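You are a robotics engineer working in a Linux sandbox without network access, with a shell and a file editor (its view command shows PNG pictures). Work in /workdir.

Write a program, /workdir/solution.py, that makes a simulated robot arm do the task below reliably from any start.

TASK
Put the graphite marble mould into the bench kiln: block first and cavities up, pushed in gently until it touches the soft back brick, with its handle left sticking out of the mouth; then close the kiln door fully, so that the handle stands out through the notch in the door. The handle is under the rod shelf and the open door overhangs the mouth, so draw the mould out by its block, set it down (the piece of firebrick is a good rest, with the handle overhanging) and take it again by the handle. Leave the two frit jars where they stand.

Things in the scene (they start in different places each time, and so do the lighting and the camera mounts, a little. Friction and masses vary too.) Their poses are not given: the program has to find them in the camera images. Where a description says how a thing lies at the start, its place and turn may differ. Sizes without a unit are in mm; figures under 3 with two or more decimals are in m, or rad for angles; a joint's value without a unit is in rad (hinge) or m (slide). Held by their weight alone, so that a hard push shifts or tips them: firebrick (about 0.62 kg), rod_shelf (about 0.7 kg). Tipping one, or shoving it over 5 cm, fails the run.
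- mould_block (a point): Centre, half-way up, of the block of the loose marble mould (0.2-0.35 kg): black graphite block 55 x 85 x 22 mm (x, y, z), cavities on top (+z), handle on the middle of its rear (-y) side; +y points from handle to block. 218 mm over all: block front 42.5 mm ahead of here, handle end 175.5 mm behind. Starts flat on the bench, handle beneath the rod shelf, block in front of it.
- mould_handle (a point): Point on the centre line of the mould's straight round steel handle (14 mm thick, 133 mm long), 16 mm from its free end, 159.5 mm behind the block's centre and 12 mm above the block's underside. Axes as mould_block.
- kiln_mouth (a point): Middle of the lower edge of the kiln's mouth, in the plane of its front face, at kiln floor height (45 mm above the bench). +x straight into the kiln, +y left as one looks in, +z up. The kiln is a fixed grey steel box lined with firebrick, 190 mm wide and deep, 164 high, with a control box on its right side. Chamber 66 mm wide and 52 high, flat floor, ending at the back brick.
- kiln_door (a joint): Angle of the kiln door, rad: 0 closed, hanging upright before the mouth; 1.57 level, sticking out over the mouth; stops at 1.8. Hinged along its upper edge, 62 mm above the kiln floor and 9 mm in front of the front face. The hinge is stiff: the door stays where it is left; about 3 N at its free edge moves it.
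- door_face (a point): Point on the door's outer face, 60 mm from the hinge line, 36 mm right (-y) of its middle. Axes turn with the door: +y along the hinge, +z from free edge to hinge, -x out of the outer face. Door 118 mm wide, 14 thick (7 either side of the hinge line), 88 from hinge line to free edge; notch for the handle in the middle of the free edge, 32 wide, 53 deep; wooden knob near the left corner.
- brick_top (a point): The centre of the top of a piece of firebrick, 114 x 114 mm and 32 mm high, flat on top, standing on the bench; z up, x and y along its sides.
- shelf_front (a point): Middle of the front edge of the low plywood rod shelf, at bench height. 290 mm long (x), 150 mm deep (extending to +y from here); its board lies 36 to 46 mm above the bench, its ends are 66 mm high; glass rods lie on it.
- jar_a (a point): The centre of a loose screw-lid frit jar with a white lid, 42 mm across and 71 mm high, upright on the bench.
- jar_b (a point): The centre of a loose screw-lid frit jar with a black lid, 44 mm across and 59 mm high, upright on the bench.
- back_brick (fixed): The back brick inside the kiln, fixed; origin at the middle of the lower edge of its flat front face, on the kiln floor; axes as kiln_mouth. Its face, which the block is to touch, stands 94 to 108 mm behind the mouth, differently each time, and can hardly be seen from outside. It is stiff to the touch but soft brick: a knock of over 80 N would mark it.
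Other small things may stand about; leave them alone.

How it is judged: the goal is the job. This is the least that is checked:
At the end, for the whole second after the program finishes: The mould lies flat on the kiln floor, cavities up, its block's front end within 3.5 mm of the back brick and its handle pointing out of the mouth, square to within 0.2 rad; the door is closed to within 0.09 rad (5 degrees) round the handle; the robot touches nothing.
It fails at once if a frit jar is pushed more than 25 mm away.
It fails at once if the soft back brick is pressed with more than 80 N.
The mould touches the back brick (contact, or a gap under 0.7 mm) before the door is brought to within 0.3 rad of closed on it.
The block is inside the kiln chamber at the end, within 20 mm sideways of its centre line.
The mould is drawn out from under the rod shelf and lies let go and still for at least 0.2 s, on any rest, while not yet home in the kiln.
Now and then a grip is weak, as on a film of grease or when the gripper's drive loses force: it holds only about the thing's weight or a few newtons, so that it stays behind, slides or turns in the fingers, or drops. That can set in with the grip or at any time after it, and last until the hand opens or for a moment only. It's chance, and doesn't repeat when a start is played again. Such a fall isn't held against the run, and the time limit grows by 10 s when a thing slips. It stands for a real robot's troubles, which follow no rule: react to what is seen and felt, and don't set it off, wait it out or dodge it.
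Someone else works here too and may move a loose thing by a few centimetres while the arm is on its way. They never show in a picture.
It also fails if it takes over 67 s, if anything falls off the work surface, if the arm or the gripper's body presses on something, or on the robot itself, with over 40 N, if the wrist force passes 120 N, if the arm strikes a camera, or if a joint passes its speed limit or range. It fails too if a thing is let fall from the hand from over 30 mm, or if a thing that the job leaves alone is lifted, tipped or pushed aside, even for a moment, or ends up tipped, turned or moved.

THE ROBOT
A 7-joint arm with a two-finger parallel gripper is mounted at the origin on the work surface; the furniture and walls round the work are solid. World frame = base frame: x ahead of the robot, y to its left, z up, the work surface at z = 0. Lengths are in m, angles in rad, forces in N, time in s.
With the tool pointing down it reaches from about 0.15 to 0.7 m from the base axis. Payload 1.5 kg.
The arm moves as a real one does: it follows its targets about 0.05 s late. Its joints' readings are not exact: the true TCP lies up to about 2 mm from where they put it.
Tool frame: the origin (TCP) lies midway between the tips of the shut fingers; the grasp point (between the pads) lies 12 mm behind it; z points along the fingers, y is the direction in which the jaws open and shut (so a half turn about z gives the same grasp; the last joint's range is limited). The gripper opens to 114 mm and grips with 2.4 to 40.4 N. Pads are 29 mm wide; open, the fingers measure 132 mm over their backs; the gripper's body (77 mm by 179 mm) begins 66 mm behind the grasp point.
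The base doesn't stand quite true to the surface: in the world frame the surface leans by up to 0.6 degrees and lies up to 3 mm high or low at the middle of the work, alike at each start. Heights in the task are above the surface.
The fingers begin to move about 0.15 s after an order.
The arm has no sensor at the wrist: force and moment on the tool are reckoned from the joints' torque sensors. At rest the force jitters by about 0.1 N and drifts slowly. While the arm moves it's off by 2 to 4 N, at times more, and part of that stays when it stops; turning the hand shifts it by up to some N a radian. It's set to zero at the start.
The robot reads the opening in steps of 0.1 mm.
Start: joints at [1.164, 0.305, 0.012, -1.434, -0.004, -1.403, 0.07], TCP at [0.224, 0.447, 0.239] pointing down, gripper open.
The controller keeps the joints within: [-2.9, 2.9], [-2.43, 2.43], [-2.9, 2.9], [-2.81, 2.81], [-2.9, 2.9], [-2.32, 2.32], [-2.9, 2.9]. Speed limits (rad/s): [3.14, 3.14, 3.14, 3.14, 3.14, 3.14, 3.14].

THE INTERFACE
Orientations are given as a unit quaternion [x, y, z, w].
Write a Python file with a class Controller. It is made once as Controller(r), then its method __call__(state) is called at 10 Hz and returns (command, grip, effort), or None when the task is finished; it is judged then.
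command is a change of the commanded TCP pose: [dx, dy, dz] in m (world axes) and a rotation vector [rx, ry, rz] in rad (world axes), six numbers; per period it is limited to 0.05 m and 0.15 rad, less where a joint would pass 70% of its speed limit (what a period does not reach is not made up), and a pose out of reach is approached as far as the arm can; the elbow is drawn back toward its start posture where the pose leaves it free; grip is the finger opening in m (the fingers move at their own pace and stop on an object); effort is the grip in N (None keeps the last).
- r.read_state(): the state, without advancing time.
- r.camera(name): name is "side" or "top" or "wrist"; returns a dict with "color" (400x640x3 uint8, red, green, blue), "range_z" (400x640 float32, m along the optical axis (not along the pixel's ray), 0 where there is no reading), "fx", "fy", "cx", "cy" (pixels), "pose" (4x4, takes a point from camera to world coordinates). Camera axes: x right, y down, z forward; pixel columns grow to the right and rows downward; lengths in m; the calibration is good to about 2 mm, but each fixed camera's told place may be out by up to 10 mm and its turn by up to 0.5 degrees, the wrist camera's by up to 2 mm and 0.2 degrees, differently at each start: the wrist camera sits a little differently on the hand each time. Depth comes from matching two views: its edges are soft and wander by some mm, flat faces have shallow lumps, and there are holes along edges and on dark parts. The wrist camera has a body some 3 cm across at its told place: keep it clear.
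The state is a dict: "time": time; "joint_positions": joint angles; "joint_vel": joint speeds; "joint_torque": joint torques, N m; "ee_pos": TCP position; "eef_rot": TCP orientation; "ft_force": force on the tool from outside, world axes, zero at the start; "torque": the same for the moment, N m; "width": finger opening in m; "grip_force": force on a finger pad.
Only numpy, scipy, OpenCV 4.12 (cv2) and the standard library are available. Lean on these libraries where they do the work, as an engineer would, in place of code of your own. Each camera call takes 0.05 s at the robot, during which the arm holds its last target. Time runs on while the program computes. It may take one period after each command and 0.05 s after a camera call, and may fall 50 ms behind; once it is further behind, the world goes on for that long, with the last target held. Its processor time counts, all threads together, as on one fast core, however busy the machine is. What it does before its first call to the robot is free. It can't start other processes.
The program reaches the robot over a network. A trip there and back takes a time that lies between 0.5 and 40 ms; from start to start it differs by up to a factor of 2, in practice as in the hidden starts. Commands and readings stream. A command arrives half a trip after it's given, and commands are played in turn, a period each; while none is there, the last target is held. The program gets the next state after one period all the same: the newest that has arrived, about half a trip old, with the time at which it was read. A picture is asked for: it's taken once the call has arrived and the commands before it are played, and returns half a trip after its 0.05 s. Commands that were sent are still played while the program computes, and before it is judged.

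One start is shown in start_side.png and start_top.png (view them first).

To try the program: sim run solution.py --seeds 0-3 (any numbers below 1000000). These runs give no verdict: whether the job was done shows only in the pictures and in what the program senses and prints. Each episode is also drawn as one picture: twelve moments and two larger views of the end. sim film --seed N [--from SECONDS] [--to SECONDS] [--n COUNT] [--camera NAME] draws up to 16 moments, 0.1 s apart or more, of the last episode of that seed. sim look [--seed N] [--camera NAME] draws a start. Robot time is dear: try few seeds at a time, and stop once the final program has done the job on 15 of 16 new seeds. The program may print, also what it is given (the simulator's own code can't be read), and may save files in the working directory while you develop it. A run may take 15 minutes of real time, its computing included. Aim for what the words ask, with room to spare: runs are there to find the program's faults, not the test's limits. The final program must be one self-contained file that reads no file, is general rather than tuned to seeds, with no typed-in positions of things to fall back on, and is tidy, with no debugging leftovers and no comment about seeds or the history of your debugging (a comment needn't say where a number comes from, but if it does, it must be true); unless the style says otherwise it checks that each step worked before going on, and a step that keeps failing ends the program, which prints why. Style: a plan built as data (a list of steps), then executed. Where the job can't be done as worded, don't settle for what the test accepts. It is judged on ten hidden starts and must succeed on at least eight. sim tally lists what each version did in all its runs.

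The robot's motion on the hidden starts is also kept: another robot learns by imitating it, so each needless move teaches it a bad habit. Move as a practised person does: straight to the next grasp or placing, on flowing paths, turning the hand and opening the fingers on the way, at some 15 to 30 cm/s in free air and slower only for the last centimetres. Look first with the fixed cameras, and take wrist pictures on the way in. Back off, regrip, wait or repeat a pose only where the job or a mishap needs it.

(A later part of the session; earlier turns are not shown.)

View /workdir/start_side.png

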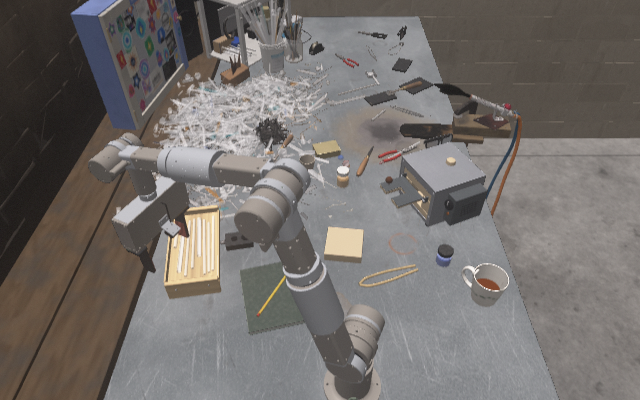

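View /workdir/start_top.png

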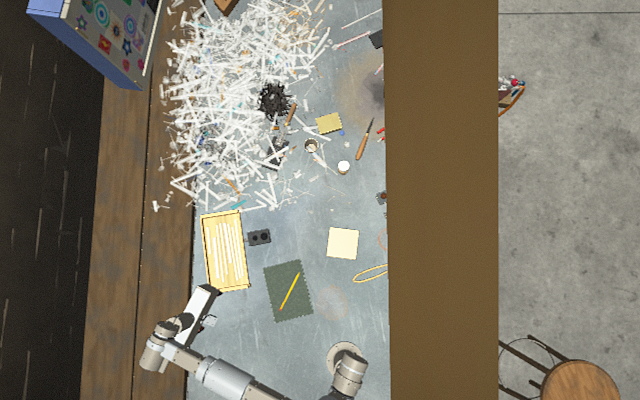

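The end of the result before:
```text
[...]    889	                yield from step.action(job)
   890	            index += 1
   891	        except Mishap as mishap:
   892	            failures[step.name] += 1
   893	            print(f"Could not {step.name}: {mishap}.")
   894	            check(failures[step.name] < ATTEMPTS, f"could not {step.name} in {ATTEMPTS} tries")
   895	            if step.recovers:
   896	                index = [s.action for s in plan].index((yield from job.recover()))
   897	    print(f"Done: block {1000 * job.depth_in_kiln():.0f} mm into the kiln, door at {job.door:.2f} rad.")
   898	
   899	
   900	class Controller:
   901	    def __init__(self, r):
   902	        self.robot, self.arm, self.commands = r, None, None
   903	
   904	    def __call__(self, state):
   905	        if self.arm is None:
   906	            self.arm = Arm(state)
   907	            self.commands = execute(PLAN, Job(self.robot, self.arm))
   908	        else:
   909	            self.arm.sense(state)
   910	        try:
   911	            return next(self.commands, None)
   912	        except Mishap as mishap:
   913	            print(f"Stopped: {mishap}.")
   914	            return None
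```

```bash
cd /workdir && grep -l "seed 115\|115" /tmp/bash_jobs.*/*/stdout 2>/dev/null | xargs ls -t | head -5; for f in $(grep -l "film_48_115" /tmp/bash_jobs.*/*/stdout | xargs ls -tr | head -1); do cat $f; done; sim --help; sim tally --help; cat dev/inj_35.py | tail -40
```

View /workdir/pics/film_48_114.png

```text
pics
data
solution.py
dev
start_side.png
�PNG

   IHDR  �  �   ��Fr   IDATx�,�ٳ�[v�	�n���k���oN��9'OfJN+-˶�%ˢ��2vU@\�A��	�.�.����0��X.I�,�Ie����v�[k��s4\|��?`�x��<��?��k�Z�b��-JF�Ĭ:�
䒁�.�Q{�����{J��2@$d�3�`��q��������y�'���U"� d���(����6i��1,��) Hh�3�$pS'��R�$Q�QJBy��?�W�Տ�����{׏J3�)_��?�����?��!��0e1�IA��>���4�ް��fG����q������WC�S�'�R����.�� �B*Б�)3�V��P��$4���G8 C@9��w�'�u����7NN����޻��$����y��U�����ݤgy���GJ���������S%2���Q�Y��ml��/�����O���������}�����9K���gJ���7W;����������|���gO�?y���m�۷n��_���W�kD���=�D��de��;������o��o����_��O?z���o����~~��m��* �������z��uuJ�XJ��yF*�6��s���_|tGuZ�|6��7���sה�R1m�o.7�����>���t5�������M0Y�jg$I���߿{r6}��w��O>z��p������[7���,'�pSb9;��l/��<~�������=�i,B)1�޽�uw�ɓ��/�/��'�����ޣ{���d��<�y�dyxu��-IY$1b eߜ�^>?�0�~��o߾s���'Ͼ�� w�r��wp�۬uzy����y88x���n��>��z��,����g�ٷ���x��"�n�2jS5w7�d�����T�����S0aD8�x����4�h�n�{K���'�50�a0�$d��:[�S` qN��������yXh(A������hs@k��2t�Bz��܃�:p� 7s!�j���FH0p600��j�P!̝���E�y^�l]AX;:!tSOEBI��;��3 �d�Nj3a""˘:Z��FwJDg.n@Aʔ�mD��΂�P4Ƚ;�H �3@� t� 0�PD!dwu7��-�gmCY��	),�����?{��{k����..#l��K��ΒK �u�2��݇"�����^	��3���0� �\VUe$r���ݓ�a��Z	��wk�B��R͋d@sp
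QW���0�3%0Pr���֙D�͕���Ӝr))SNҵO�Y�H�bu�����k� ���ڭ�����j�H�zo����n¬�c^x���Le(9���5��;Y�̅3�G*	]�k( ��qJ	k��l�ers��9S�y��͚���L3�a��<���ZΥ�-��Լ��̞)��p�ɰ�;�i\P��pUOh�K��	B�B��L�4	* 3�+vȒ�)2�f���ln� z ��O^<��x����_�ͤؐk��������ݹp8$t������铹��v�]_ܮ�m�ڪ��x�U݀O߭_���Ů`Z�傳�0��O��a�57"Am����VY$�P�II$�e�E/��]�y���ց�YB��(i�DC�"%h�
{us���D�f��ĬϞ�<�}l�AhL��ݑ��wdy)����ӏ~���{������Ͽ�v9a���܇<$ש�v����������>�ӗ�^<��8�;<|�֍ag�Z?<��\\���3q"#%F֦�h�"������ټ��{}��/���ZmW�u����&���0;�1���/Rڹ{s_� Kk�chZW��/>)�f�s.�ӗ�����f��3@��+l��������?!6e.�zI��]!%�Pp�wo��I���8�V��eYL23�� <9=����ޕ��pxp�\,/�_$����/<�՗` Td�is��=|��>x���<:�zt�jݮ/�%_^�|��{���y+DTU"����/�q??�Η�7�~���Ͽ��͗����'ϟ�du�_�>}v����iVצּr{�8]Y��P�������>^�Ѳ�Z��ЎD8M�R�y1�$#����-L��;a�@3��nփ�! ԝ��%ȧ�D�>��ސ�I9���9��H̐<��e�@7��f�Bj��v;�2.�l(��� E�aֺ�P	����< !Q`\���!x3����I86a�,��P!ԉ1�b�-*ν�0	���3�Q(v�B��"/Yuf.n�C@dc"��s���@n�S
Pk�`�����1�Y+�̶���z,�{L�s AxPs�D�AH-";
Ęf��D"Pǘ�@7��z��EI��So�=`^���}dTK��.�֌��}S;a��	�i(B��92!#���sa�f(� Ț5!q�@DF��c(b]�!(@=8hR]�F�N��Z�S���
@-TXE0e�S���YG����5�qx���@
m�ͫhP"
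� l�'��Z�@�z��;�NBB	PaSg��(�Fl�&�� �<HI�D�T���RF��a�G8���{��ȃ��S��TR�0fRFg���2���6O8f2Z�����ˢ(+1�Đ=�����,��S.�z���_�O���E�ټ��dݜ����̦�S`
�DM;`#"S�G'@&��������U}}q����_���՛�I�bY�>}��Ç����wBbd �mb.,m^�l?Ń���\f��,˙V����m��v�쌋k����0y��Y�a�X	2#�3	Ta� `0�D�a��}N,��ː�ǂ�`�p������ۥ����i����N�A�ںu�ED&�	���&.�@4�]��ެ�n����[}���$7 Y�% 9?���w~��O>�G��_N��{��pn����o�������=#�@p�N4��ԭ� qQ8B;
����s��������W_~��o���b��#"�G@�]{뭋������;8\���uB$��F#�k[d.Dh�'���^\�͒
�{wv5`��0p"
�恳�wH���Y%N�j�qo�ڞ�������˹V��[�������i}1���������W$��ro1���J��~�g������P���ךw����_�'�䟍w��e���"������������zf`� b^� ���E*�i��4�v��ަ�%]�z|xp������k\^�,bȑf���}��qZ���~�/����n����@�N����v@L%��f�ʄ�x ��FB
a��@ʎ ����{�(���v+c	��w�8@0�lN��!ajއ�k����l�cD4�Q��qV���s�ck#�fk�S"���X�q�����4�Ŭ#�����|`��$�3��!zFt�9��� 1t4�4Z�@`�a�P�w���X�z��Ծu�$f ��ab�'H�s�$B��{Ì���T�i�DL���h�c6u�$##�(��n�R��΂0���:�,#BJ�s� $�
T���8.��.� ���&�L�/Xc�z^������V�%dBDj��z�F��XT��/�z���xĦ�K�"�!RJ! LR:�[�`�H�j��� �6��d�65$ m�' gto��R�E@g.8R�'\e��-̷�4�B���Ӧ���Z)��X<[k��"�N-�D���RrW$�,�\)�Yω�6�A��$��EJdk��56D�T���+�����D��B��B"fl�:pfE�q��5�-U���<� �7I��T2WA��Ӝ�f��q�U�Y�ȓp �0�w��2��G`k=3;�;222DUC�������1�f����������o���?x��L/_�z��ٳ�vʲGD� 
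3�@�� �r������i�]��Ts�	��O}Q/�v�-$�n���1�� �j�Uu��)!jX
�]���s �E�#`WJ������ne��j�m>��L��S�u�\�cN�ǽ�Lg����UJ�x�����=�9�rAmy�3]\���D��瓛7����4U&u�@�2�Nf��x�{��r(o�����?~�H�����ѫ���ϟ���W����_�y1�p!��DH�ܚR� aV�����{��o�������������r;��b�䔳 bDHP���V_��t��7i�ȡw7P`%Ɯ�c :����ދ���0�$fm���<�������ݷ	�µ��Q���F?y��[�n����z��1$x�捻ׯ������jX���w��%�aS:[�/�p��<��W%˛~z��=���������޻{v~�͗�O�����Ц���W_}�����+y,;�����O.��ًW_?x���R�q �=84����鳃���w�8�r�������ó�v	�W��� �߽y||��=��볗g|���Fz0IG[�g�v*������]Ä2�A�S �����q(��L�D�!%.�.�0h7✅IZk� qBD$ĒJG�Ӵ́TXzS$t5
���*�")!���<����I ��-T����n��5"%	� �̑���*�45�%"��y'(��� I���F�3�e��ĥں�1��;�[d`�N�U1��݀A����z.��̆H�
@�D��MT�5�ܚ���Ĉ*H�vI(�j�A����@G#P���Q; 8��ܷL���ds�K�uI�!��꭭3''�s �$ek�u��=�+���a�1 r�xӆ� c)�x�lzB�Ix�vnf��L�a��0�M0�P�)�m�CHjt�H)��Ё<<Z�S�ր��1����ܔ�HH�B�'TKY��
�Zg��B�8�1��Ԝ`F�j�3������æyBd�"j��5H��2���R�́ �) ��6
��n`D�(M�8Ʈ0�*H�[oi�K��o�I"Fʙ�����2��1�Ѻ������ZM�B}9춺�����p����,b�Ìݑ�"��	ԑ0��%`��	�-����ӀV5�H"Jʗ�'���ޭ޻u��W�d��O������;:��# t�p�b*(�y|��y_�M�W�����}]�ʃ\_�ς7����{�i�rٻZ$�#�w����,��cth�M;��;�p�Z�����YJ�2"-}	����sW�+������$1�)g �n3����̾����n-X޻{7[<=?Y�E�TP.@{�=@{T���C?y�����DA�מ%�)��"/���{��ճ�s���[��=}���_���}{��8&G3&�H��50)�#!�i^05��_SY����ûwo^���lKI���m��z���������G���
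., ��;�/Ƽ��/���'B�8���4���o����?!W
�\�*�D�����k�?���w~��<�ϟ=�m޶�����竷o���mۨ��v�r��k8y�X�ۼ�0����~��ލ;o�.V�����������O���qI�|���W�OA��''g��[7�}��O����?8�ngϟ�;9�a��>&���`On����뷀hH���g_?~�XJ&mʩHF���0�{E��H��[;}�ݓ�M_��fz�{@�k�o�X�_��q�������4UtTP�p W���%$3#�A	�y��5�R�����\� ̑U�h�6W�-�Ѷ%���U$�pP�iH�:��ڐɉ(��E#����dEe!��;b"�Vݍ�`���j�L���S0[RA�NnF`����]]FIh
���$� c&D�@3e�&Ji��ޭ�$�T���p�l9���@�-:[�Ի�Ŏ�%y�(��ɼ	gv77�Ե�V�� ���Y���� �"h`M՝�0z�4Bo�ؽ�l}�!��# L-�# �=Y�<��=�Y#G䩶�R�@��d�f0WC�����vD	ЎC,RJu��$��D�	z��jH���4��@�����$�>��w	7�`  ��5���`��i"� 7Up��[�d!R��!�^:���I+�S���h�A�݀9 )R"a�{��ɑ��{��ޕ��F0#�����b��,�EJ�sIB�j}�$'���-P	���1q��^LH�m%�sw���u��	@o��Z�mmP�e�D�`��x1�yO3�V�݃�#��SX���� !G�kO9�=z"��!"X�0�qJл&If�h�Qr5%rƹ]�����pod�Ո��j�i��^FDq�J.�榳K!H������;�^��&k�xѹcO��T��A�����|[pw#�S!~k,��mU���:����\	 <��	fgU5�!�]Ә���o.����|/�aT'�4�*8JJ��R�n΄�{<y��v��Eh����ٝ�=�Z!446�%���|���o���煉/	R�:�e�������~r������v�y�zo�/��O<����3#K$Ir�"a5%��98is�
$��S�X:�ū�'z���w?���������_>�st� Fm,�;����z�_����_߇a�q�H�� �#!KV����ύ�,=���=}��ś�8m۶�Mrv���@����f��_~��������w�x���>h��S[����a!2�v���G�>��ƛ���RŽ�1���.W������r���G�h��*	_6��0�7�?���t����'�흜,W;S�����7u��G}��|���w��/_�y���IK)ͭ��4���������H)�t3(�F���cpʽ�r\-vv�a}����W'��eA���y$S^.��U�!�Z#rW�n2���j�B @�0<�H�%\L�a8� �dXU�#mtf� ��6�$���ᑈ4�,��0tfS K(n@�� Ĝ��m�P%14� ��0�{��c8K�(�+�`.@�7�ޒ�(R�&��X������ɋG�D h��R��{xH���j��Ē��,�jvWF!b�։�QŘ(%�- #x0 e7�p2��6  H(�ڜ�B�54 �s���-�Po-�B$,>��Xv�H����i�C���P/6f��uj���X	DU�ɝ�0"�A%!@3� pH ���,��@fI��y'r �~yy��0��yH.N�5jR8�x���<0�x9��k�:GEА�P�hnԼiWN1[tD�ĵWqp0$�ݣ]�*�<� @ Kr��.�Z�B��=�tm�<��5�P�L�&%��$�nj DH΁�(��Y"��i1&&7��y45�D��ł��`�`th-����r�E,�W��`4Iy�q\H�$Am�u���N(����b 7�p��f
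D��M�����ǡ�"E�c�C�0��] =""�)"�R���a�+"1�*I"�@�R̻��H֪'/^��|H���1�G?��<�l������Q���(��G���G.x��^V弨�O+n���wH$�d}g�D���f[��D�<���S%���4�]Y��z!m�d}�T�;�;�X���1:*A�pJ�o�.	{Q�e@3�Ÿ���0:����`�q`5�7nlk}t�ބ��� �c�4�V�}���LEjo�!e.	��&���ݻ,������/�{���s�����׏�����̋��#vd���<Iv���s�������+�u}~6�ۀPD�D��֮�i�CIo�������i�*�)<8t3��(.���υ��?�����kG�[�{>p������W����'ϟ�.� ��
���a�|y~J�R�`q��n����]��|s�����o~��_}��{ǇWv��|��O�}�G�<#P�������d}q��0�GN�o���/��rgLo���s��l#����������M�sj᝷�,~�ս�{�{�n�l<��qW������go�ػ��W��v�����/�}�ٳ�޵��7����O$���|��l5�?y�)v�"�Z��)޹��suO��xq��/k?�@@E��9���e��nw6?1� �D���ݩt���t��Y!R���	��j֨ٗ9��8����D�$xJaN��D��f�n� n:7\",�Ψ���"8I��*�M��HAN�+'am�4,!�\�%�yKi��{b�dZ��<0a7o <�$In�1�-�!zKy�0!�}��-�W���
.̝�E��P&a�
Hܡ!f�V(��Y��H@ �! 3)I����FX`5��dn�P�®1�Ő�s$MAɓYL�930��E�{� %!i��!�6"F��2��- ��Q(��%�1��!`s7��bPs��k�:�V��91 �{�}2#!EWNC��@�H�u)H�-Ԭ�� ���{tt�Z{D�����#�κ�2oQ��C8�� wׄ����00�ԫ`�`�TU�u�%<���[k���D�硄��A'���k��-<�yNYvsA�ΌHd���$#��#�P��Ή8��S	 �^�Q���H"fΪ�)��E�0x�䃶6HrwR�D�v��x7��"e1cg C��
�ƅ�{�D�7������n�c73H$J�Dn�A���B�-B$)()"��R�n����9((o���������;wo":��7��g'���S��1�;@*��+��m;�����={Xi#�KN�#8�J�l׀��=��k9��8�lN����e½��X�G�HBY8H1�ټw F@ �F}(�z��,T;!c.�ȁ �ֈR��W_݃e	a�LmV������Փ��(k���g@��u�������g/^M��D`��ำ�����e1���_?��3�.|S��z�����^>�LP
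!�y�d:c�Ē7�5���+o�}뭷���7ߺv�F�|y~v�˯���W��v���̓q�v�֍����Q!�]��S�9]�/����(���g���?�~}�bg9�/r�US��z��g_=;/y�4��Rﭚ�O�?�����8�R�%�T-��tU�HET��ug���|���{�'Lt��7�^���"\ZY��GG7�y�V� 2�{�<}�hdl�p؛�����o2%�Ӽ�x����g?�؜|��g�_O�/���~y���������|/�_Y�y���������\O�|����'ps1���{���W���j����ڈ�Y\���EZ��j���������Ŵ��C���i���Pw�@&ҹ��$�恹�E@Bש�$9^�����P���R�a��[�@8Ի{h�,�rѮa�@sJ��0�� D�A�!0�=�ۜ����Xx�D���D��y��,�.�5<�% \-%�1��/�"�8�+͵焄����Y�@0E��6Bā���Ҡ��� �{�Aj�b`$�I��:�iG.���\t%��J�k�a �4�`d� �Y5e%�p�D��-{x��D,�Msι�&"��Z5S�����	��D�f�)�i9��Ã��1�*���01� F� &Nyn�['`��!p3�,>�Ի�*�
IJ�]5̉ �(�d�E���fDD!
�p�n���]����a"��@(�<M�0$r���r��[���CwF�H�`x�pZ��i��4��"@��i3�yJ�+F(��TKA"`a�@as$ 53SB���RJ�`S��9g�`	�) ђS$� dw�^+��0��M91K�H�aʜ�"�fr@���]Ո1I�0w lh�42��T��k�z�R����<.v��n�5/%�hv��f7�?������ߌ;˽�[�W��G	G�`D� {���EP{��z��p���^�c�	@����_�ß�8<\�U��uz����1��ԭ�΀�@�(,�͉C;
:T��A�u>�C��L^&����Z�8�PN���|s��lK
)�g%�=�x�����]�����o{��¬
�Б�0@�{��ޓ$�N$��B���U��NQ��T����a̡FL�	����߾s�믿��e�&� ����>�s��|��Ճ�O��h�,�γ�+7߸}�����<�f}��b�LP
'AO�n��I�!1( [�4�J,�L6Ϗ��~�<�D�������^;s��۷޽��;yq4������o�1���o�y�Іql�X�9C.e�a�b��ս���W��l�><�ս��Ġ�,�m#e��w��w�Y��m
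�!X$����Y3s�7�\�[�v��������_|��N�q����bgwgwo���{�n�P�p����>���W�ɘ}qYm}�w}x�ݷ��U�Z�V��g?܃zzx�C4ߡ��d}2=��ҏ��q�u�������ؿ{e�]~��;wVo/I�u�~x��"?޶�����'�w�c��ʍ�7�x�Ye'�y�F||t�ʭk������?����D��߼:����/��Q2S4�6_^Lkխ������[ �� 1���J� ��������.rF�a�(��ģ�[��K��[ӹ��bt�wF��UdX��J�xkM��7����OwhA��\�ff`���8E�{
S3�=�A���,�"AR��HҴ�L�{rr�L�̱�� �P2"S�uu��{��8 $�+!a�� õ�S�i0�#3N�lH;�&pD�]9(�%� �N�;�k�5I
uA4"7��0�9
��Q�5K%�*�&X�CO���ٰʽ"E��e��61 �H�ĹK��2B�Q�-1���� ��.ګ��g��۩!B)��mj-�Ӑ"�(��uB I�<OJ�]%%a֦�Ȓ��cf5�02! #B�DE�[7
#��a������#�yJ�P1���	�Á�!< ��gqՀ07�f���_�b���^�� �hkݬמOmFd%uw����bc�2d1rDJLF���m""DBr�h`B����x���43
�b��qQ���{���S�,�e�޻#�fĉ� �CR�4R������r���PJ��Q)�O~���o��ѕ��y}�bs����/��z;O�mg���������q�����ݚ���B���Ɉ3������B�h�HI���N7�Z�kk����=~���'�0�R�RvT&�@C��^��A O�I��_]}����i�M���ɮ)� F��v�qE����t;�r��s��b/��՜Q9�"�<tS2D� %"F$�ȑ�^��)uW�,�C�{3�!eƘ�� �5���3�	ܸ{S�|��}��+x��ͣ����{�8����f�Z����	nݹ��ܛ֯�s���0d���$��Q"*g�*�'�/��ط��.�����p�R~�������:��NN�V�����b��O��L]�#c�F������я �ǿ���~���y���x|X?�r���P0�0�ƅ��r���].W���(1��;��Bx�@�[�߼~���������rL��7�ܽy����8�8�m���jg�RΩ�H�]��eu��h��w�6��E�?���'?z?/���{�m�`�2^�_=���o��W�A�x�(5CJ���W����~���ay0�y~��9���9r��o�_��V��������O4_3ל�G�΍�rz���w_n-��#�~�޿��^L�rb!$�������o�Օ��z!f$� �x=u�# c��#�S)+O���b�\^\N�� ��)I�$��  p�Po�8�{�f��Q��ʵ�O?x��������Mkw/CB&G�F�h�"
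�#s�  �,$.�<���5��������`�V'r,��A��s�kCf$��HD�=S��S
�^��p� !$fbdO�QED{gaNC��{Bћ�3E�sJs����9����P7`� N AB� N������A�ֺ�Y�	0E���@ɑ��2l牅\m��`��^�eI=(":�jc�0S���L�ܕ" �Ǵ "�M+u��T��&����ݐV�DHN� �'W�B\�BD���TgU��1%��C���m'vss�AȐ��yb�@x�,&p�pDw5Gb  .�{�����u� 7u��ɹk RX7I,�T�:K����9
;S��Ӕ�rrs3ﭙy��4��ʌ&�vv�эL1��D�`��":��ͦb�$ء2�u�Fmm-iY�H��������Cɢ����jgy�da˽�T���uI�X$��ק�=�^n�^�P�:8�z��q�;�����FD�"j�|X��y����ˋ镅*(:n����y�9CɩP@��;k恖X�9T텳���~*��"�M��1/iء!7M�T�"�����Uxlo�����^�=-���\N�h9ʺjm��sEw`t�ࡀ���r.a�@$<��IAb�۔3�ۘK�3zșM��5� �+"�Q�tp���W'/�_JΨ�o}����e���\��I��s��uXPߜ��r�z��������7��Ȥ�A��*��*�� ���f�(���h��6��n�����(y�r�;��?��o��_�;�K��Bn󫓓�dgXݹy���W�f$ሂ��h�����0������W�i{v����W뇯&�`.jsN��^�������է���R�p�7�6D��H�x�S���v b�\����n�!�Z�b��rs����7rrӔǒ����b�3�y��wg��_�}��Ḹ���\��������������C�ai�dK�� ��9��������ëyy}=�����x��ۿ����� ���ѻw�aOK����s���o\;i߿؊0d9>�]���_<}��.�����G�\[_^���q�`D�O϶'��n����@=�$�fo��h�I0 ���֡�!%�H 谝�b\�a�Wg� M��<0�����8h��ڷ
Cu���{�}�p��j��g�?z��������Z���P1���ne,fn	s%��3��;I� 3�Ѐ�0��c5'�ɵ�$MA]�3h����� ���M�Qv�F	�Q�)¤8����U��٪�j�i#)#Q�b�(a��ͤ���I����`D]7YVP��y*�;�3:��w� �-#	��+J��#��d� q��4Z��K+YL9�zt��D�T�7M�,���S��� 56�in��������<�E 	0{Cb�)�9䌵��mn9'!� rT�>�����4:3k�f��;B %c� "�i6')��bw����VUE�6�a��#p�$h=h� "BK��Z�����F�@횅�Ҍ$��$��^�##�Td�!��	��,��c��)'A���E8%F`G(��3SS�}Ic^̲mf�s�)��!bw�ര���[k(�E���@gw��3Oۋa�뭩iSk]�\]{����u�s�F�(2!�p��[����>��k��;{c qX(��ˣ�o�6��>1PG����''�������S��=ؽzk1�q�d��r�i`������o��;׎ܵ�F�vr�>9;Ʊ;DxZp����z7��X:	YX�4�w����IOTh<�|<�Y` a�2�����}kP|��ͱ<��2ں���{91���@�=��0��:���f˒#��sb!��1B�$�nV_7��%3���I@}:�E ����qq��uk�99Y�`x����<;�U�Ga�P�f�ۯ�|���]�u����˗���ޭ��s>��hI�fe���W����|��w�g�����á�5C����ӝ�ݣ�k�����ޕi;�;{�f����?;�w����O>��/~~vz���#�D�z�L�d�G�D���'��_�����{/�[ki�\�� ������?����O9"������,R��8"!m�]�}��Jx��oܽ��&��)�2.W������\��GG��Vk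]�5�	��vw��� ��i���O>�����z�:^��O��L?��c9�����js�s����޽����3D��7v�����ӯ�V����ี˳�xp��7�Ӄ����ӯ���E_��v�n ��{�Ε��_α��N�c}_m�F�	c/o�|g;m���.�Cb��͹i��ԬSx��qJ��Z������"�[M��DBu�{9%��
��VR	 �`�
�"ŵV��#%�^��w?��kW�n��o�����g�qu�p�#�P�"d4uC�Bݣ�Be�frU�0�N$���y��8��#2����,ZpqC`�6�<���sbA� 2�P&�6&��n@�R��B}�dQ��R8Z������"-�MPE�qwCAѾ!�S�{SN9���!84Fb�^=�5�dA���!�y��1��j�2���C7�
$�W3h����Vavp�;݌-:rx'� �!��e"O�)�$a%Um�_���z��{/�D�03�,�`#��bW6��!�J^ 1"�P�@�ч$VD�Ԛ%�$q�.��+�EZ���>cH2/�9�(%���Vc�lHD)X��B8'���hE���X�5�{7s���{yj�@ ��%��0Sm-ǐR��JD� �f�,������9z�K��Aښ���Z�����QME͙BE,���Pv�����F%E���X��s�s�4�4͐0��U�I��d0 ��[ �!�X��+s�!@
g�r�Nkzt����yz��a�<����G�i5�p�Z�;/�=�������n�SD�ANO����T����=�UO"�
[�D��{  ���j��#�h�uZ_v�-�a
D�m�R���R�1ɍ5-W~=��M{k��y���xg��U�����ZOI��gʌ�LD��0�BQ��C�9�R�M#�w�d�@(����)彈H�Ţ��w�v�/��^��/~|��Qm}�� PbΜ��\�]�-�o�bg���_,W���/���_-����yu�$\��wp���7޸��;�o}�Wv��W����7�����;O߼u��ۘ���f���ʑY��=~��_��?|��q ���[}����ן��S5g����ے��w���d����~�����K�
�T[EP"�7z뭷�޼���v� �$�) �Խ�������}X�}��7�ܺzx����ŰDD@������p}~~q� �8_9�"2�Ø�^^�_�>��w����R��}��:O��z��c�GW����m5B��ǲ�{ {pp|���s��X�����w��=���G�+�pǞ������>eX�K)s����b��F��_���[w��y���7o��d~�M]o[>w��7���v����i��m:^9Js�n�P�"s� h�D��r�&� )	^�7�b@ 0b�
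�)sU3�>Ͻ�P&1at5�J�j�L����Է�ܮ�>�͏��O��g������M��|\�9(��D9+��"�����dՎ��"J �+��,��H��C�vIH�	��^Ѻg/y���U��Co&� ((
*��2$q3M<PD��	0܁��i\LL���e �R�� 0N(��[,G�
< truncated lines 114-3047 >
...T#3@��G��"I�5�!B��*<SR S �7&Jk� $g�����r� �@H.�a=�1B����C2�6�,0����*u������D��a��֭��^7���j�l|�����뫽�����{o?������[Jj6�<��������rT��,E	� �� -4`��u���y�����������}�ͣ��Y�4W&9{-e�T	ӕD$ݑ����;� �X��J� �R�X�S?��0���}�ND^U�w�h����@����d�LV��ؓTc}Y:i)��wG� ��#�0�X�xK�=ͫ�I��X�����NӼ=���8���4��(|�� {�"�	2/W+N�f�RR0�R�:`������oW2�̚��kg��6�)�3L�`�Av��ps���p�bޜark�I���M��q3;a)@H�(g����Ub@��yWg�òo�1M����|��d�>Ms�&��J��#�G=Χ�rn�<�%�_]>��t{�s���tz���$b���m�҈Hp"RJZڱ��|��Y`�*�G�&����`"G�L΄�ie!#P�a��R2�D��lvG��2	[���ՍpX��S���	�S)h��N����ú�B@���}e�e,��Y�H)�#��X�`t"�����&)�F�yC**2�TDFF
L��<����B�º�@t @H��܆K���D����/�/[�w.η۳�h�)���"���t������6  �y�nD����H@�HI�,�e]V����y��}�ŝ��ߺw���y =~����������w��������W�gӫ;��o�>����=�����-��ڎp�������G�z�'}����m��IV�m��r"$F�꺶Sh� �9 Ce�a	�Ԃ���n��"ٰ�􀠐�H��iA  ��EYH�)�각L�������������J���/{�_����_���ǉX+��s���j��y�L ���>�u�<�9��ݭ?����}�#Z�����'�7b��0e-
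��n�� ��<Y&Dϵ��	�o�Y�i�;-<�1,T��K����`�� �n����U�h��I o�=`��i���	h��*xg��I�����d.DD"d�FX)�5#�4)�����>2jA��32��"-ܙ��X�2����1���� D�LT cP������Da�D)�.�a*�-Q���|�g���;�}�����AUB�	���Ƹ���Oon�_}��/��{o���L�u�R�Z�yF8(6gV)�� czD�CgA�dboV��2=x�Ἥ��y����5�>dw>m'd�*qU?uv0r*œbtD�T��X5��c�q ��I��i�a+k)�Gb��!uf��t���#amA�G.�%Ҝ᭏:o�rd�*��`�n-��"뀔9FP-���|k['mCl�Vf���*�(�	f';5���Ɍ� "�"�
�i��\�me)<���|>ߏc_�T�D��l�r_c*�����G;�fF�"�!4�i����*Ʃe{�Y����b�!9��!�9#1ȯ��ٮ���`�L`�2i5���\f�c��־*�4�}-����\��/�B*m�R�\��>�s=,�+��i qؼ��ׄ� SQwC� @�@BL)ʑݒ"21-�R�օ)3!���l9N���'"��eⱗY)1ͺ/u:G��쑉@�9|�����n�ّ�����$Ƚ�	��T �3�/B$1 �h*EDk���Zq���JYq;�(,������ d�h�L������Z7�rL@bQlHJB���,��M-R���{&��>�� ��� AJ�����j�����R'-�\yj�Ӧ�0d+\!=31 aX/\"�[��HJ"ⓦ�0�ae�^_���_����=�=}��F@.o�;?����	�l����ŝۯ^��e���;��ݻ��w��?{�*�`�������u���>����������{gu:��� К���`�SHapWU���H陖����	�@<1��f��
a!*֍*$Pf�3D�wG�fy*��R��<���@���_��?|�>����߻��7?��'�����������O=UUddI�$�62)"��:"b�p��X�vsu����?:�s %r�*%[��<���ʈ	��1,D
Z7� �Y/��96� ��#N�K�f�����@�6�n�zr�pk!�����)��:Џn�h(�ȑ50�G")��'%9#0k�� ���9b�h��wHp�*֏��[O �bv-et�h�AUu�#Ba�a��@I$�NP�� H"b@�b� ���C���@�JB����It�#2����х Zd���[����o��������? ����"���l{����^|���G|����λ���u݋J&���YJ�c N��IU�M*Z0�P�X�uD���}H��p��wۈ��'�"�Je�gUH��*�Ǫ[��@e'{[�Ȕ��Z8G�@d`�)݀� Ld�m_�ٰNTA�@��Wk+DTXƊ�53�X�1�3/KK�*���	\���j�U��H��=�G�x�򕕷ib��R�wM�	n��)9�ِAC���aF(�{e�@Y�+�&u7L����ײ
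J���\��AnX�a��0�1;%�e�&\	�zv[���׻�0y�õx�i�7N�`ސZ�N�Y-����%��_λ[#��L�a��(�ӹ��C��>��*#c����_���G\��� +~EuwN����2GsH ��0��,=�321�ƚ8	�z:�H`8$C ��b���J�G"�G��31f��L6Zd�1B����T��!�=	 1 �H�A2Ws�\�葄R�R�{����k�N�2Pb����n�$�܇@F  ��,�� ���e@�H		��:'�#а`QFɀ�ͨ�����~����o7� H�4��JQK+�d8$�2��������pr��Ѿ{�d[������J-x�R� Q��33�rq$�<!zx6��z��2��"����,���|}�,a���'���(�����������[��._�����;������w�]�x�"�s.ٔ�Yݼ/���w/?}�����?�7�Ls�KO�Z<�D%��B�\�m����(��j�O(;���y��A Pm}�HU��G���wPi}e@RE��<׳�F������}����p���[g�?�|~�����?��G���b���@k[���;xeZ`XwO[����x��;oD%ր���z=V��.���͖y;�f�0���VL���dt����EF������	���V��F\Ìtd'�t-S暊��E�]��`BlD��� A-�D$����DZ��W(:E��X�JD@)���4��iw�
S��%�3C
�fL	��	K6�61!�
�X�8m�Xojف� $ �X��^�A8<B�J�h��F �@��K�]���y�"aΙ֍DZ_(����;o���?{�����_<{���4׭R�v��q�^����ӷ�����O������Y1��C�-#89�ExY�8��#Y� q ��B�Eq�e�M$hm�"E7$p*�����x�7!d�n�nC��EG,ʅ82����H��&2��"5L,�Q�ǡnKdn�)Ӂ�����2 l��`����£5K��XY�ud�v��5�q��CF��&�nK���� g�XQ�Ʈ��{o�T�Ҳ; +��T&w �Lssa� = bD�Y�N[�l� �V=��R y�P�XK!�z;���7ޅL��!�@�ЁR����_y��� ��bmQ��77���d3����G�MVI���>��u[�9�~3�i�e�X���Hk �D��R�nX��F�w4J.�+(��7�mޞY��MAQO���px(��>i5p���`�	��r�#D!R&�'��4(�z0f[�2͈�ħf�pM<-2�����fڄ�f��D�	A�ƭ�֦�#U =��P�b$��|���|XR�6�v۹{�IW�0��$u@ɖX�LFw'LZ&7�.<ur �@w2R��OT�b]ZXP��{��l������Q�fXC�n&��V�dc �L���c$$�xd�g�ȴ�n��xu}���}����D�,�#X�
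d&wa�K DbL@)�L�4�VtJ a�L�浭_����$��q�
C*\1U*@$:��:�|֚ ��g�������������������W��>��:��NS�)�9�����v�?{���?����n�G�H�H�DT���	}9����@&r$p')�(}t3"LrP)"E(ѡ�J�֛%�*�!i I��-� l��'�2�����|��_}�/����f����a_-������n�����g�~�/��?������~�����	1! �1m`@x ��c�X�:l�p�*�pIl�H0Ja'�Nf	�5{$����YԢ�T���LB�Z'� 7P�e*�ށ$�"7�<��"��n�f��i�@X�,=0ȼgQ3w����k_1�S,�`q&� dC.��׎��WMA`�P���#C�� �ҁ���0R܇W* ��H��!0�HgFr
�@�[��Q�-f
 P�A���[�B"�{h���i݂B���pD��[-!mX�&�&ڑ��l�������������������k(U��#C(���ŗ�WϞ<���}��߼���[g�r]t��ݚ��� �ZH	2��=����G�l�*IZ��ь�ZJ6�6�2���Z�a7+���Bl}S7��<���Z��()�ru���!�n a�S���l�����H8N�O�O��9��v�Bf�fP����R8�}�.�IL�I�ý Y�(s�2��޹w������a  �q")f0ZD��c��HZ0S�2�{-�$[x�k#��x8�n�u0y�E����NjL5��2��#�>�{&��h��M�R�n�rVd$�Zz
nAu
P�� u�� ��-x\�YT�[�ͱ����;w�:7���i�ެ�L��2*�+��X7��m]6-����n�[n=qx I����`�9Jsg�J@, IL"���Z'��(*�8F�O�*��n'jÈ$"CӖ IB��)g�urd��0�3�'��*��ZJqs�f�	�E90ON�dp����fLD@ K��!H�摖R$2�1G���&�H�1�]'Lpۈ4s&��aRe�n�.�ܝwg�0P�Yc>�6�r�:#�VE�L��Z�|HF&c��{l�&�pI`@��|�?���\w��ZYzBsb�dֈ��aQ�̜A� <<����\T�<��j-?���o>����������P,�Hݺ'1q@239�%OB�{�����O_��^oϷoܻ}�b����O��x��
�A*`zK��RV����.�?���~��>�X����i������X�{ KAfF�a�6��;��@�@���:����ǅ���R)�T��˱���%�wC�$d�㲼z���7_�����f{ּ���c �����K����������>��_�����ˢ�̩С9�2��#��־�^���֭&O�1x���G �YϞCw��wt<������� �R����kF ��B$˲fo+� � D8x#�ݻJ�!#����
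H�Q{D�!���q90*2B�rK��s��q)Z5�Х�B@��`�Ag�� C�0+��0z�uIE6�*b�ݓ�)��X��b	�i�0T$�!�		"�	�B1%�J�@0	��ԽcR�d� ���H�BBh�ྐaF�v���oܹ�٧��w�1�#�B9�e���������/^������[o?��v�P�z����@� ��*��T%V�!D�ؾA4)2����
��8N2�p�=K7��6��!i���\��h8)y`,��ͺ� ����$V���ޕ�p�Cֲ�$���f*��*�@��W�I�G��u&\��R�?��,��q��ϙ��������|�;Y��Ӑ<
�� ��II	�@(j��4[X�@#qH�� �ci0�g�9c
V�&�с���ŭ�ۯ��F@��YU�<@��1Y	�a�8�w�S_����V<�P?� ��2G���%�|uAa�d�ɭ_W7��ޮi{7˕��ZDiC�K9;��y}6����p9�V�� '�RT�̒��D7��	!R�-���ҔU����0bޓJQDF�0O�0L�Ϊ��ͪ@A!Ȟ=<E%	��D��ad���a�Fq�D:���Y��l=�(zcD�3��PXk����@gQ� �h�c802���(Ua�qz�#C$f�8`�D@�H�X�0ꤖ	�fH��He�P�� ��$B``Q����M��ibD"FF�Z��a]������z��y����κ%�v\�$H�"�=�$e1� 6?�O湷�W������?�Kb�  QIDAT���>|�0' "(�EQ��1r]}(g2�[޼���W/^�x�r*����������{����湪BBE2Vx��7�//x����}|���ݭ9�8Nc��d���`�("����(���N��a��B�KK��V��0��r��������ԩN���\_^?���>��RP�c��� d�J%���J_�_�ͷ�~�����[?��Go߽'���Ӻ��Xz�n����w��k��2��ݻ�3��k�Z��J�@�@%0�)ܱg&L���N��ڽ�R'`U�BH���D�m�mL@:%PfTa$G���dĀ�t�0�����"<Rjv$D��@��Y�D�$Et�,�h� + ���ÓU	A�i��w
Np�p��}`f�{Cp�9�2Q&13"`�6��R���.,�	I��D#I���0|t��t��X4��Ԅ�d����X�^ܾ�����W�������jٞ�:�,��(����/�_��7>���|���*�س!K��ʄ澮6W�u�iS�E=k-s�T�u��<U���c]������i3�mPD.@�)�8���(=Q](�3̍�Z��et$ȑhָ* �{ՍyK�����@}4h<��c��0�B�2��PJL�f���p*aM�e]K���Au]%��[�cp
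)����R��[�>����$\H�<=(9)�˱	w�������mJa�~����K�����І�� "��c@�c��&eg��ڙQ�F4���ܖ�5a]sE��6-���Z���ú�$��1o�xg;��y[{��i7օws��h��V�Mm�p�Jv�L�f�U�ϵ�J�#=:c�-ˤ�]T�s@�`>	�Sh�V�-ZX:4`" 
"$�fʺ҈d
�Bi`9�Q<�8��*P#�p��`���a� ��(�q$,��)�(CZ$A�Y�z�b-�rtª��|�~lY� !P���T ai�0F$`&fC���RT�[$�'�a�[�P�2p�<�-%K�z@�-i8!3Y�ȣ�1*XA���(��a�%a����9�~��[�]����e�e�)	"<A���	� �E������/�������o^����R�0"$Ft
�L�`T��`#�Gj%z����wn�|����g�g��������O����ݙ�@�2a"N4n��������}���޾���mل{FRe�)��K��z�L�1F��ɫ���It#��< ��G�W.(2�Ȍ"�p�������n.�ñ�_�|ݳjM�$z@zB!���wL�6��t~v������_�_���o���ͯ~���{���y޴��Ǻ������E&'&�eCws"$BP�$m0b"i��4S8 �p��꺴��kwO�X�iޜ�C0+db/�w��3R����&q$`$`�hG.��`�@�$e��
�f���0��)<\5���0F,���ɚ�
R$׎�mʙ��>�5 �=���Zg[�h �����X&�^�#���7T�p!L���۞eCʾv��c�&��X�����L[&(=3FgsSҌ�0ڬ��JF��ƭ�;�go���ן�����fH�-)1뇫��\_>}���/���/��{���筷R�!|5a"�2	1�r�f�������v\���ef�p�8+R�H\�v������3T$�Z���`��,K+�������ZN�N�*ӈAڽ#����u)u�!�e��h����ڳ�<�=	����[�ч�yS7ND�Qjm��6� &�f'GI�g�:�Ϯ����=�<2#\<7�y4K�ZK���_qVQ�D��l}����~����f��l��|�9t��R��i�7����m����b!�q*��M-FQ��A�%����0�ʅ2ApDS��4�����ݺ���6��T�/Ǜ���l/�h�8�um���ܖU����7g��!�u�G���+�D=���&Q��UQ�rc��ME�t��:��:��HZ�,
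�⃉#���Nm,��c0UDG��c����%9�$e�ai��k_���30�h�[���1T�
�C��&�	s:	{H�p�S���f݈��#$G����K��[��<�=�2B@ �'�§���E%_ۂT�B   
zl�4�AD�����­�m�LB����pN0�� 'Hr�'�d��1�
����N�^^���w��4W�iZ$�&�H�D���.D�pz�<{��ჷ�{���sR�AY-�3�	""��<�" ��%),�!T����[o߾x�ó�N��|������'Ϟ���5��d��$�n��m��������o]X{zy��}��6�&H"ki����L"�{6��FX
P�T%���-l4�ra%�3W�$Щd������\?qhK_Gt�R�\�JI�����5 ��c���~������^ެ��|����'_<�T����������{o>���-�yY`��Y!�,�a�55{7$43�p�T)�Aì�2�� 0��(`J�1�������ƄHDޛR	߁FHw�9!��rfP��C����Q�X�\$�#".�����F�Ek��y�#����1�����m%�,�@��h���4C�!<�5'��p-<Gk2kU�! ��ց��-h�F�0����$��L���,�I8%�#k��۱���I`#X�$b�"$�32�a0o����O�쭏>~��7�|��ۺ  �Vx�5�����_�x����w��_|��Ok-��z_��0I),�$�_�|��۫���^_��
hU'H�-�kz �h� EB0���ѴT��=|Ydڠ9��짔�;DP"I
o>��׷v�`��F���I1�O��p[Ҁ<]�G�"%�Ʊ�b��V��7O۫���&(�Bm�$��!Lu�6LP�p0_���w� t����`b���uA��H�Da�f9ϛ�WW3ge6<��E��b1Dg4`��&N�u��G_�7�^7gr��I���=R�f�Z��10ױ2���끅�a��;ᰢ�e=�:�Rdk��ǽD��1&���Z-괛e�:���&$!����,$U�
�adp�l�pw'k�ȉ�"�(�0A�fI��IlR� e�`�fL�L	���HB0��Q��mVu��*�c�N3#Q	N�g��"""���$G��n�=Q���,S�L��V���":A�"����Jq��!X�h�A��3�*efՒ��@����K[&�3 ܃#��6�QI��M3�'Gu�{vX����~P�D��	 z7��H #N�,/^>�U���]�i3ppQ�xq8�ŭ�@AD`�D�L��?����'����GEł#�s�5�����WVG�6�I�֋��$N�f�<������g�._>�gg�;wnݻ�����gO_A`"��BҴѾf��w�+e��ɓ[o����_�����(9
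�P��Q��s*�'WJ
Pp����J��V>�Gn��Hw_�o����׏-�=\�D0͍�%N��o�xC)I����_���6�׏_D����?!��_>~�ëO���0�}��7�?���ŭ;����i�p@��	��#
BB����$B�p""�%����Fɴ��0��Uu���xO���>�DDaћ�`,c��@�P20����6�̂BZ�� p豖R&�ḧ́������1�#�a�.u�=�tK@j���[+�)��)���baV��X��m�$.B$BQ�� �u/�.���C(�T�y�3CP�Gv�"m�AT0l�$�`wV�D�,#��7�d�T��� H�5H�' Ev&^[$"(Uo�~c�ӻ�����_}�����i�1v`�W7��W_<{���/~��_���۲�a��U��xX��O�==����ů~���~����~!rτHU�D �L2��Y8�qX,c�L� ��ѹ�Ǝ�a2��.8�IA���`�+�n�A\�aI"#W2%UUT�P�����Mp[����[��2@�.k$Ԓ�1`�3�([�@^,���vg�G"]�� �γ���� �&���Q��F"k�#\��>���ҧ	��٤H���:�:M���c��a=Գu��R���r��ؒnX�־�\28GK��X$11������
F����&&�.��am*ҡ9Zb��w#��Ŧ^�a��ۛfӼ�~(��Ҷ^a�~�(�bRz���c��}V�P�*�H�d"�pG�t?v7CHO��iͧ*iI47D,HA�'��T��B$�4�؎����G�7�9|T)������%bб9 fl�%u�P�Gx�$� E)9!����a���=�$�J�� 2u�~Jq��ي ���<( U���d'@a��$�$����ZC��݇��\����	N��pG)%#��'0������A�J�B���		B�Ɩ+s!E���ޱ�<[����y�n4F�Nsb �1*)#[�b"	}��'_|��;wϏ�/._]��_?����?<��Tj������E�}퍉39!�Ŷ��G��R�޻��7/_\nϮ�\l߼:~���?�����Ri����߻uB|�����?����7����ǽxBB.��2St�H�:UX �9!�Ј���%(1�g&
o�9��ճg���뛫N 0a�@=Y�(��Uv�Ӻ^S4sP�d���>~B�v8�F_�~]�	߸�3m6s-	�;)��ȪB$��L�DG)|h�0q UV��J� �i9X�S 2((�Bx�����{`&x��\�g!8S��A},��� �#�"� "WE��"��نY&'��#���~%)�EŇ�j$D3�@G4�8�> 1�	��ޒI�̐R��l}�a����2@�9��P����"���u�ѓ��sB43'�H'�$��l�,d�"�c���;� +`���2��%�J=/�X-s$3{t	$"��,u{8^�14r��x��݇��ɇ_}�wO��n����7������Ϯ~�����n,��P�>|�֯~��f�D������K-u�})[U�0eB&��{�n8ڑQE�I���Yi�l}ae�sJq��0�Ȗ*�GZs�jL��~���B`�h��("��f�*&'e
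(��������f� ��j���nEk	<,nI��F����R
1�N�'t*�AnN"��ĉ|$h�$Le�죻�E8�����Ãj�!'�4U72k��a����wW�o�=ߢ��f�Ny̶dRc*�p}sS���`�k~u5���`|�&cV�&����m43�x���������,�#	�m�Y���4ۃnd�2�:z 7�*n��g�p3�s�/7o޻�9 C��Ef�VX$әm �$ �*��<��S�Y͂�Bf��}M�B� ��Ug�aHJ�e�V	� <��n�X��.=<Y��y����	Xȭ
#�s��/Z��BZ �\�f�>��d��\�M#9Q���R�x[�	����<�� Ѕ��Ra&2�`##�����7J��,��9
"��UQ̇&`*&��� �A�^u֙�"�3�YF eu�� z�ȵp5`K+���ƫ�zs�u�|3o��NLH�9�:!�pV������O�ݹxp���z�����/o��n�����nLIL=��B� F�Pd% [8f"D0"uq�����;��W�^�:���}���_>�|����'�>��Owu������"�mp�����}z|��ٻ������mw0�c!B�$��3@�PKe��X`�¬��7�8!"��\۾=����W�A��x�dtv�Z�< SA3���*EK��Ƚy����-�c�=8JN����?���2�>~�,�?|�5����)�mBNU�ͳs� ��k���i�[�	�0�$�D.��	��l��DT���"@ ���3+R2i��ٽGԘ�z���p"&K�H�K��p���ɑ��A�$8 b��H��&7W�$f"p��Bs����h�����!y��<� �hq��HtJ	BF�y����QJ�0��R�1p  c�8���"�+�l�2q�d��	����}=�Eݜe�CCbcDs��FT�#�ҘH�+er@B�`�e�J�&��q��U!�{���?������_|JeR�Ј#�9���'O~�T�����������jDPΑ��q�d)�C��H�ZFƬ�h^*2"��0rf�'1/ǆ@�h.R8�J$f@b$H����>,�@D���2�(	�(b�d�1���$D`�p7 N�9��ڏ��lh�hI@	�=m�J�,`KG��x�Cw�",�0UY��ݬW׻͆1� ���Y"���c$��@[�N��_Uxw�2J�    IEND�B`�usage: sim [-h] {run,look,film,tally} ...

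positional arguments:
  {run,look,film,tally}

options:
  -h, --help            show this help message and exit
usage: sim tally [-h] [program]

positional arguments:
  program

options:
  -h, --help  show this help message and exit
class _R:
    def __init__(s,r,c): s.r=r;s.c=c
    def camera(s,n):
        p=s.r.camera(n);s.c.pics.append((s.c.step,n,p,s.c.st));return p
class Controller(_Base):
    def __init__(s,r):
        s.weak=s.over=False;s.t0=None;s.pics=[];s.log=[];s.step='';s.notes=[];super().__init__(_R(r,s))
        def wrap(name):
            fn=getattr(Job,name)
            def w(job,*a):
                s.step=name;s.job=job;t=s.st['time']
                try: return (yield from fn(job,*a))
                finally:
                    try:
                        k=pose_of(np.linalg.inv(job.kiln)@job.mould)*[1e3,1e3,1e3,57.3,57.3,57.3]
                        s.notes.append('%5.1f %-15s front %s ypr %s door %.3f'%(s.st['time'],name,(job.front_in_kiln_frame()*1e3).round(1),k[3:].round(1),job.door))
                    except Exception as e: s.notes.append(repr(e))
            setattr(Job,name,w);return w
        for i,p in enumerate(PLAN): PLAN[i]=p._replace(action=wrap(p.action.__name__))
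        wrap('recover')
    def __call__(s,st):
        s.st=st
        if s.weak and INJECT[4] and st['grip_force']>1: st=dict(st,grip_force=40.0)
        try: out=super().__call__(st)
        except Exception:
            import traceback;traceback.print_exc();print(traceback.format_exc());out=None
        j=getattr(s,'job',None)
        if INJECT and out is not None:
            if s.t0 is None and s.step==INJECT[0]: s.t0=st['time']+INJECT[1]
            if s.t0 is not None and not s.over and st['time']>=s.t0-1e-6:
                if not s.weak: s.notes.append('%5.1f INJECT %s'%(st['time'],INJECT))
                s.weak=True
                if out[1]>0 or st['time']>s.t0+INJECT[3]: s.over=True;s.weak=False
                elif INJECT[2]>1: out=(out[0],out[1],INJECT[2])
                else: out=(out[0],INJECT[2],out[2])
        s.log.append(dict(st,step=s.step,target=s.arm.target.copy(),hand=s.arm.hand,nose=0,held=j and j.held,kiln=j and j.kiln,mould=j and j.mould,brick=j and j.brick))
        if out is None:
            tag='%06d'%(abs(s.pics[0][2]['pose'][0,3])*1e8%1e6)
            _pk.dump((s.log,s.pics),open(f'/workdir/data/r{tag}.pkl','wb'));print(tag);print('\n'.join(s.notes))
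        return out
```

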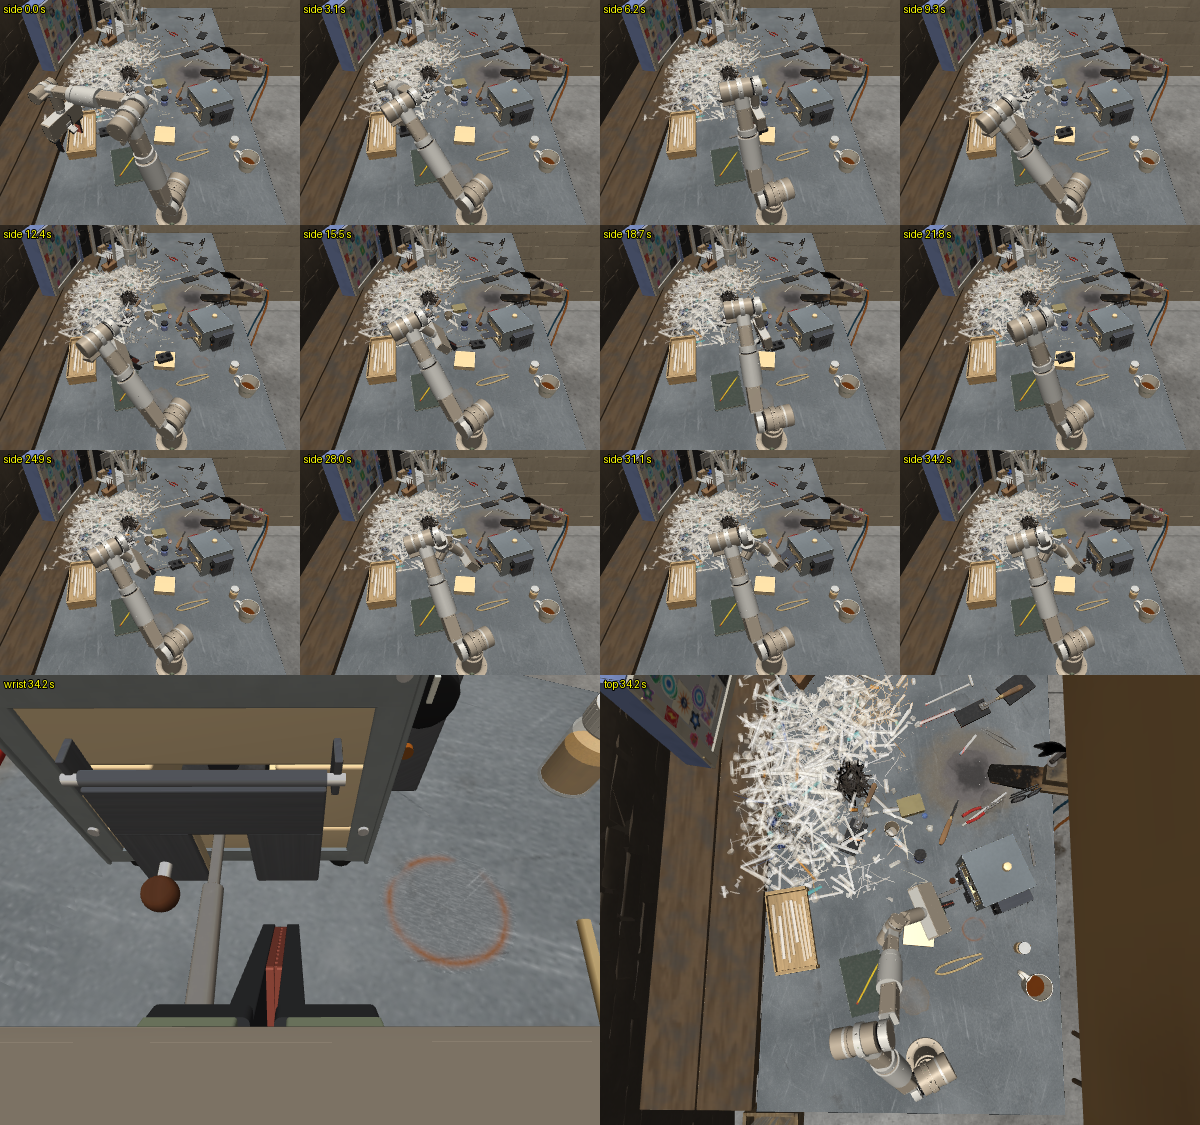

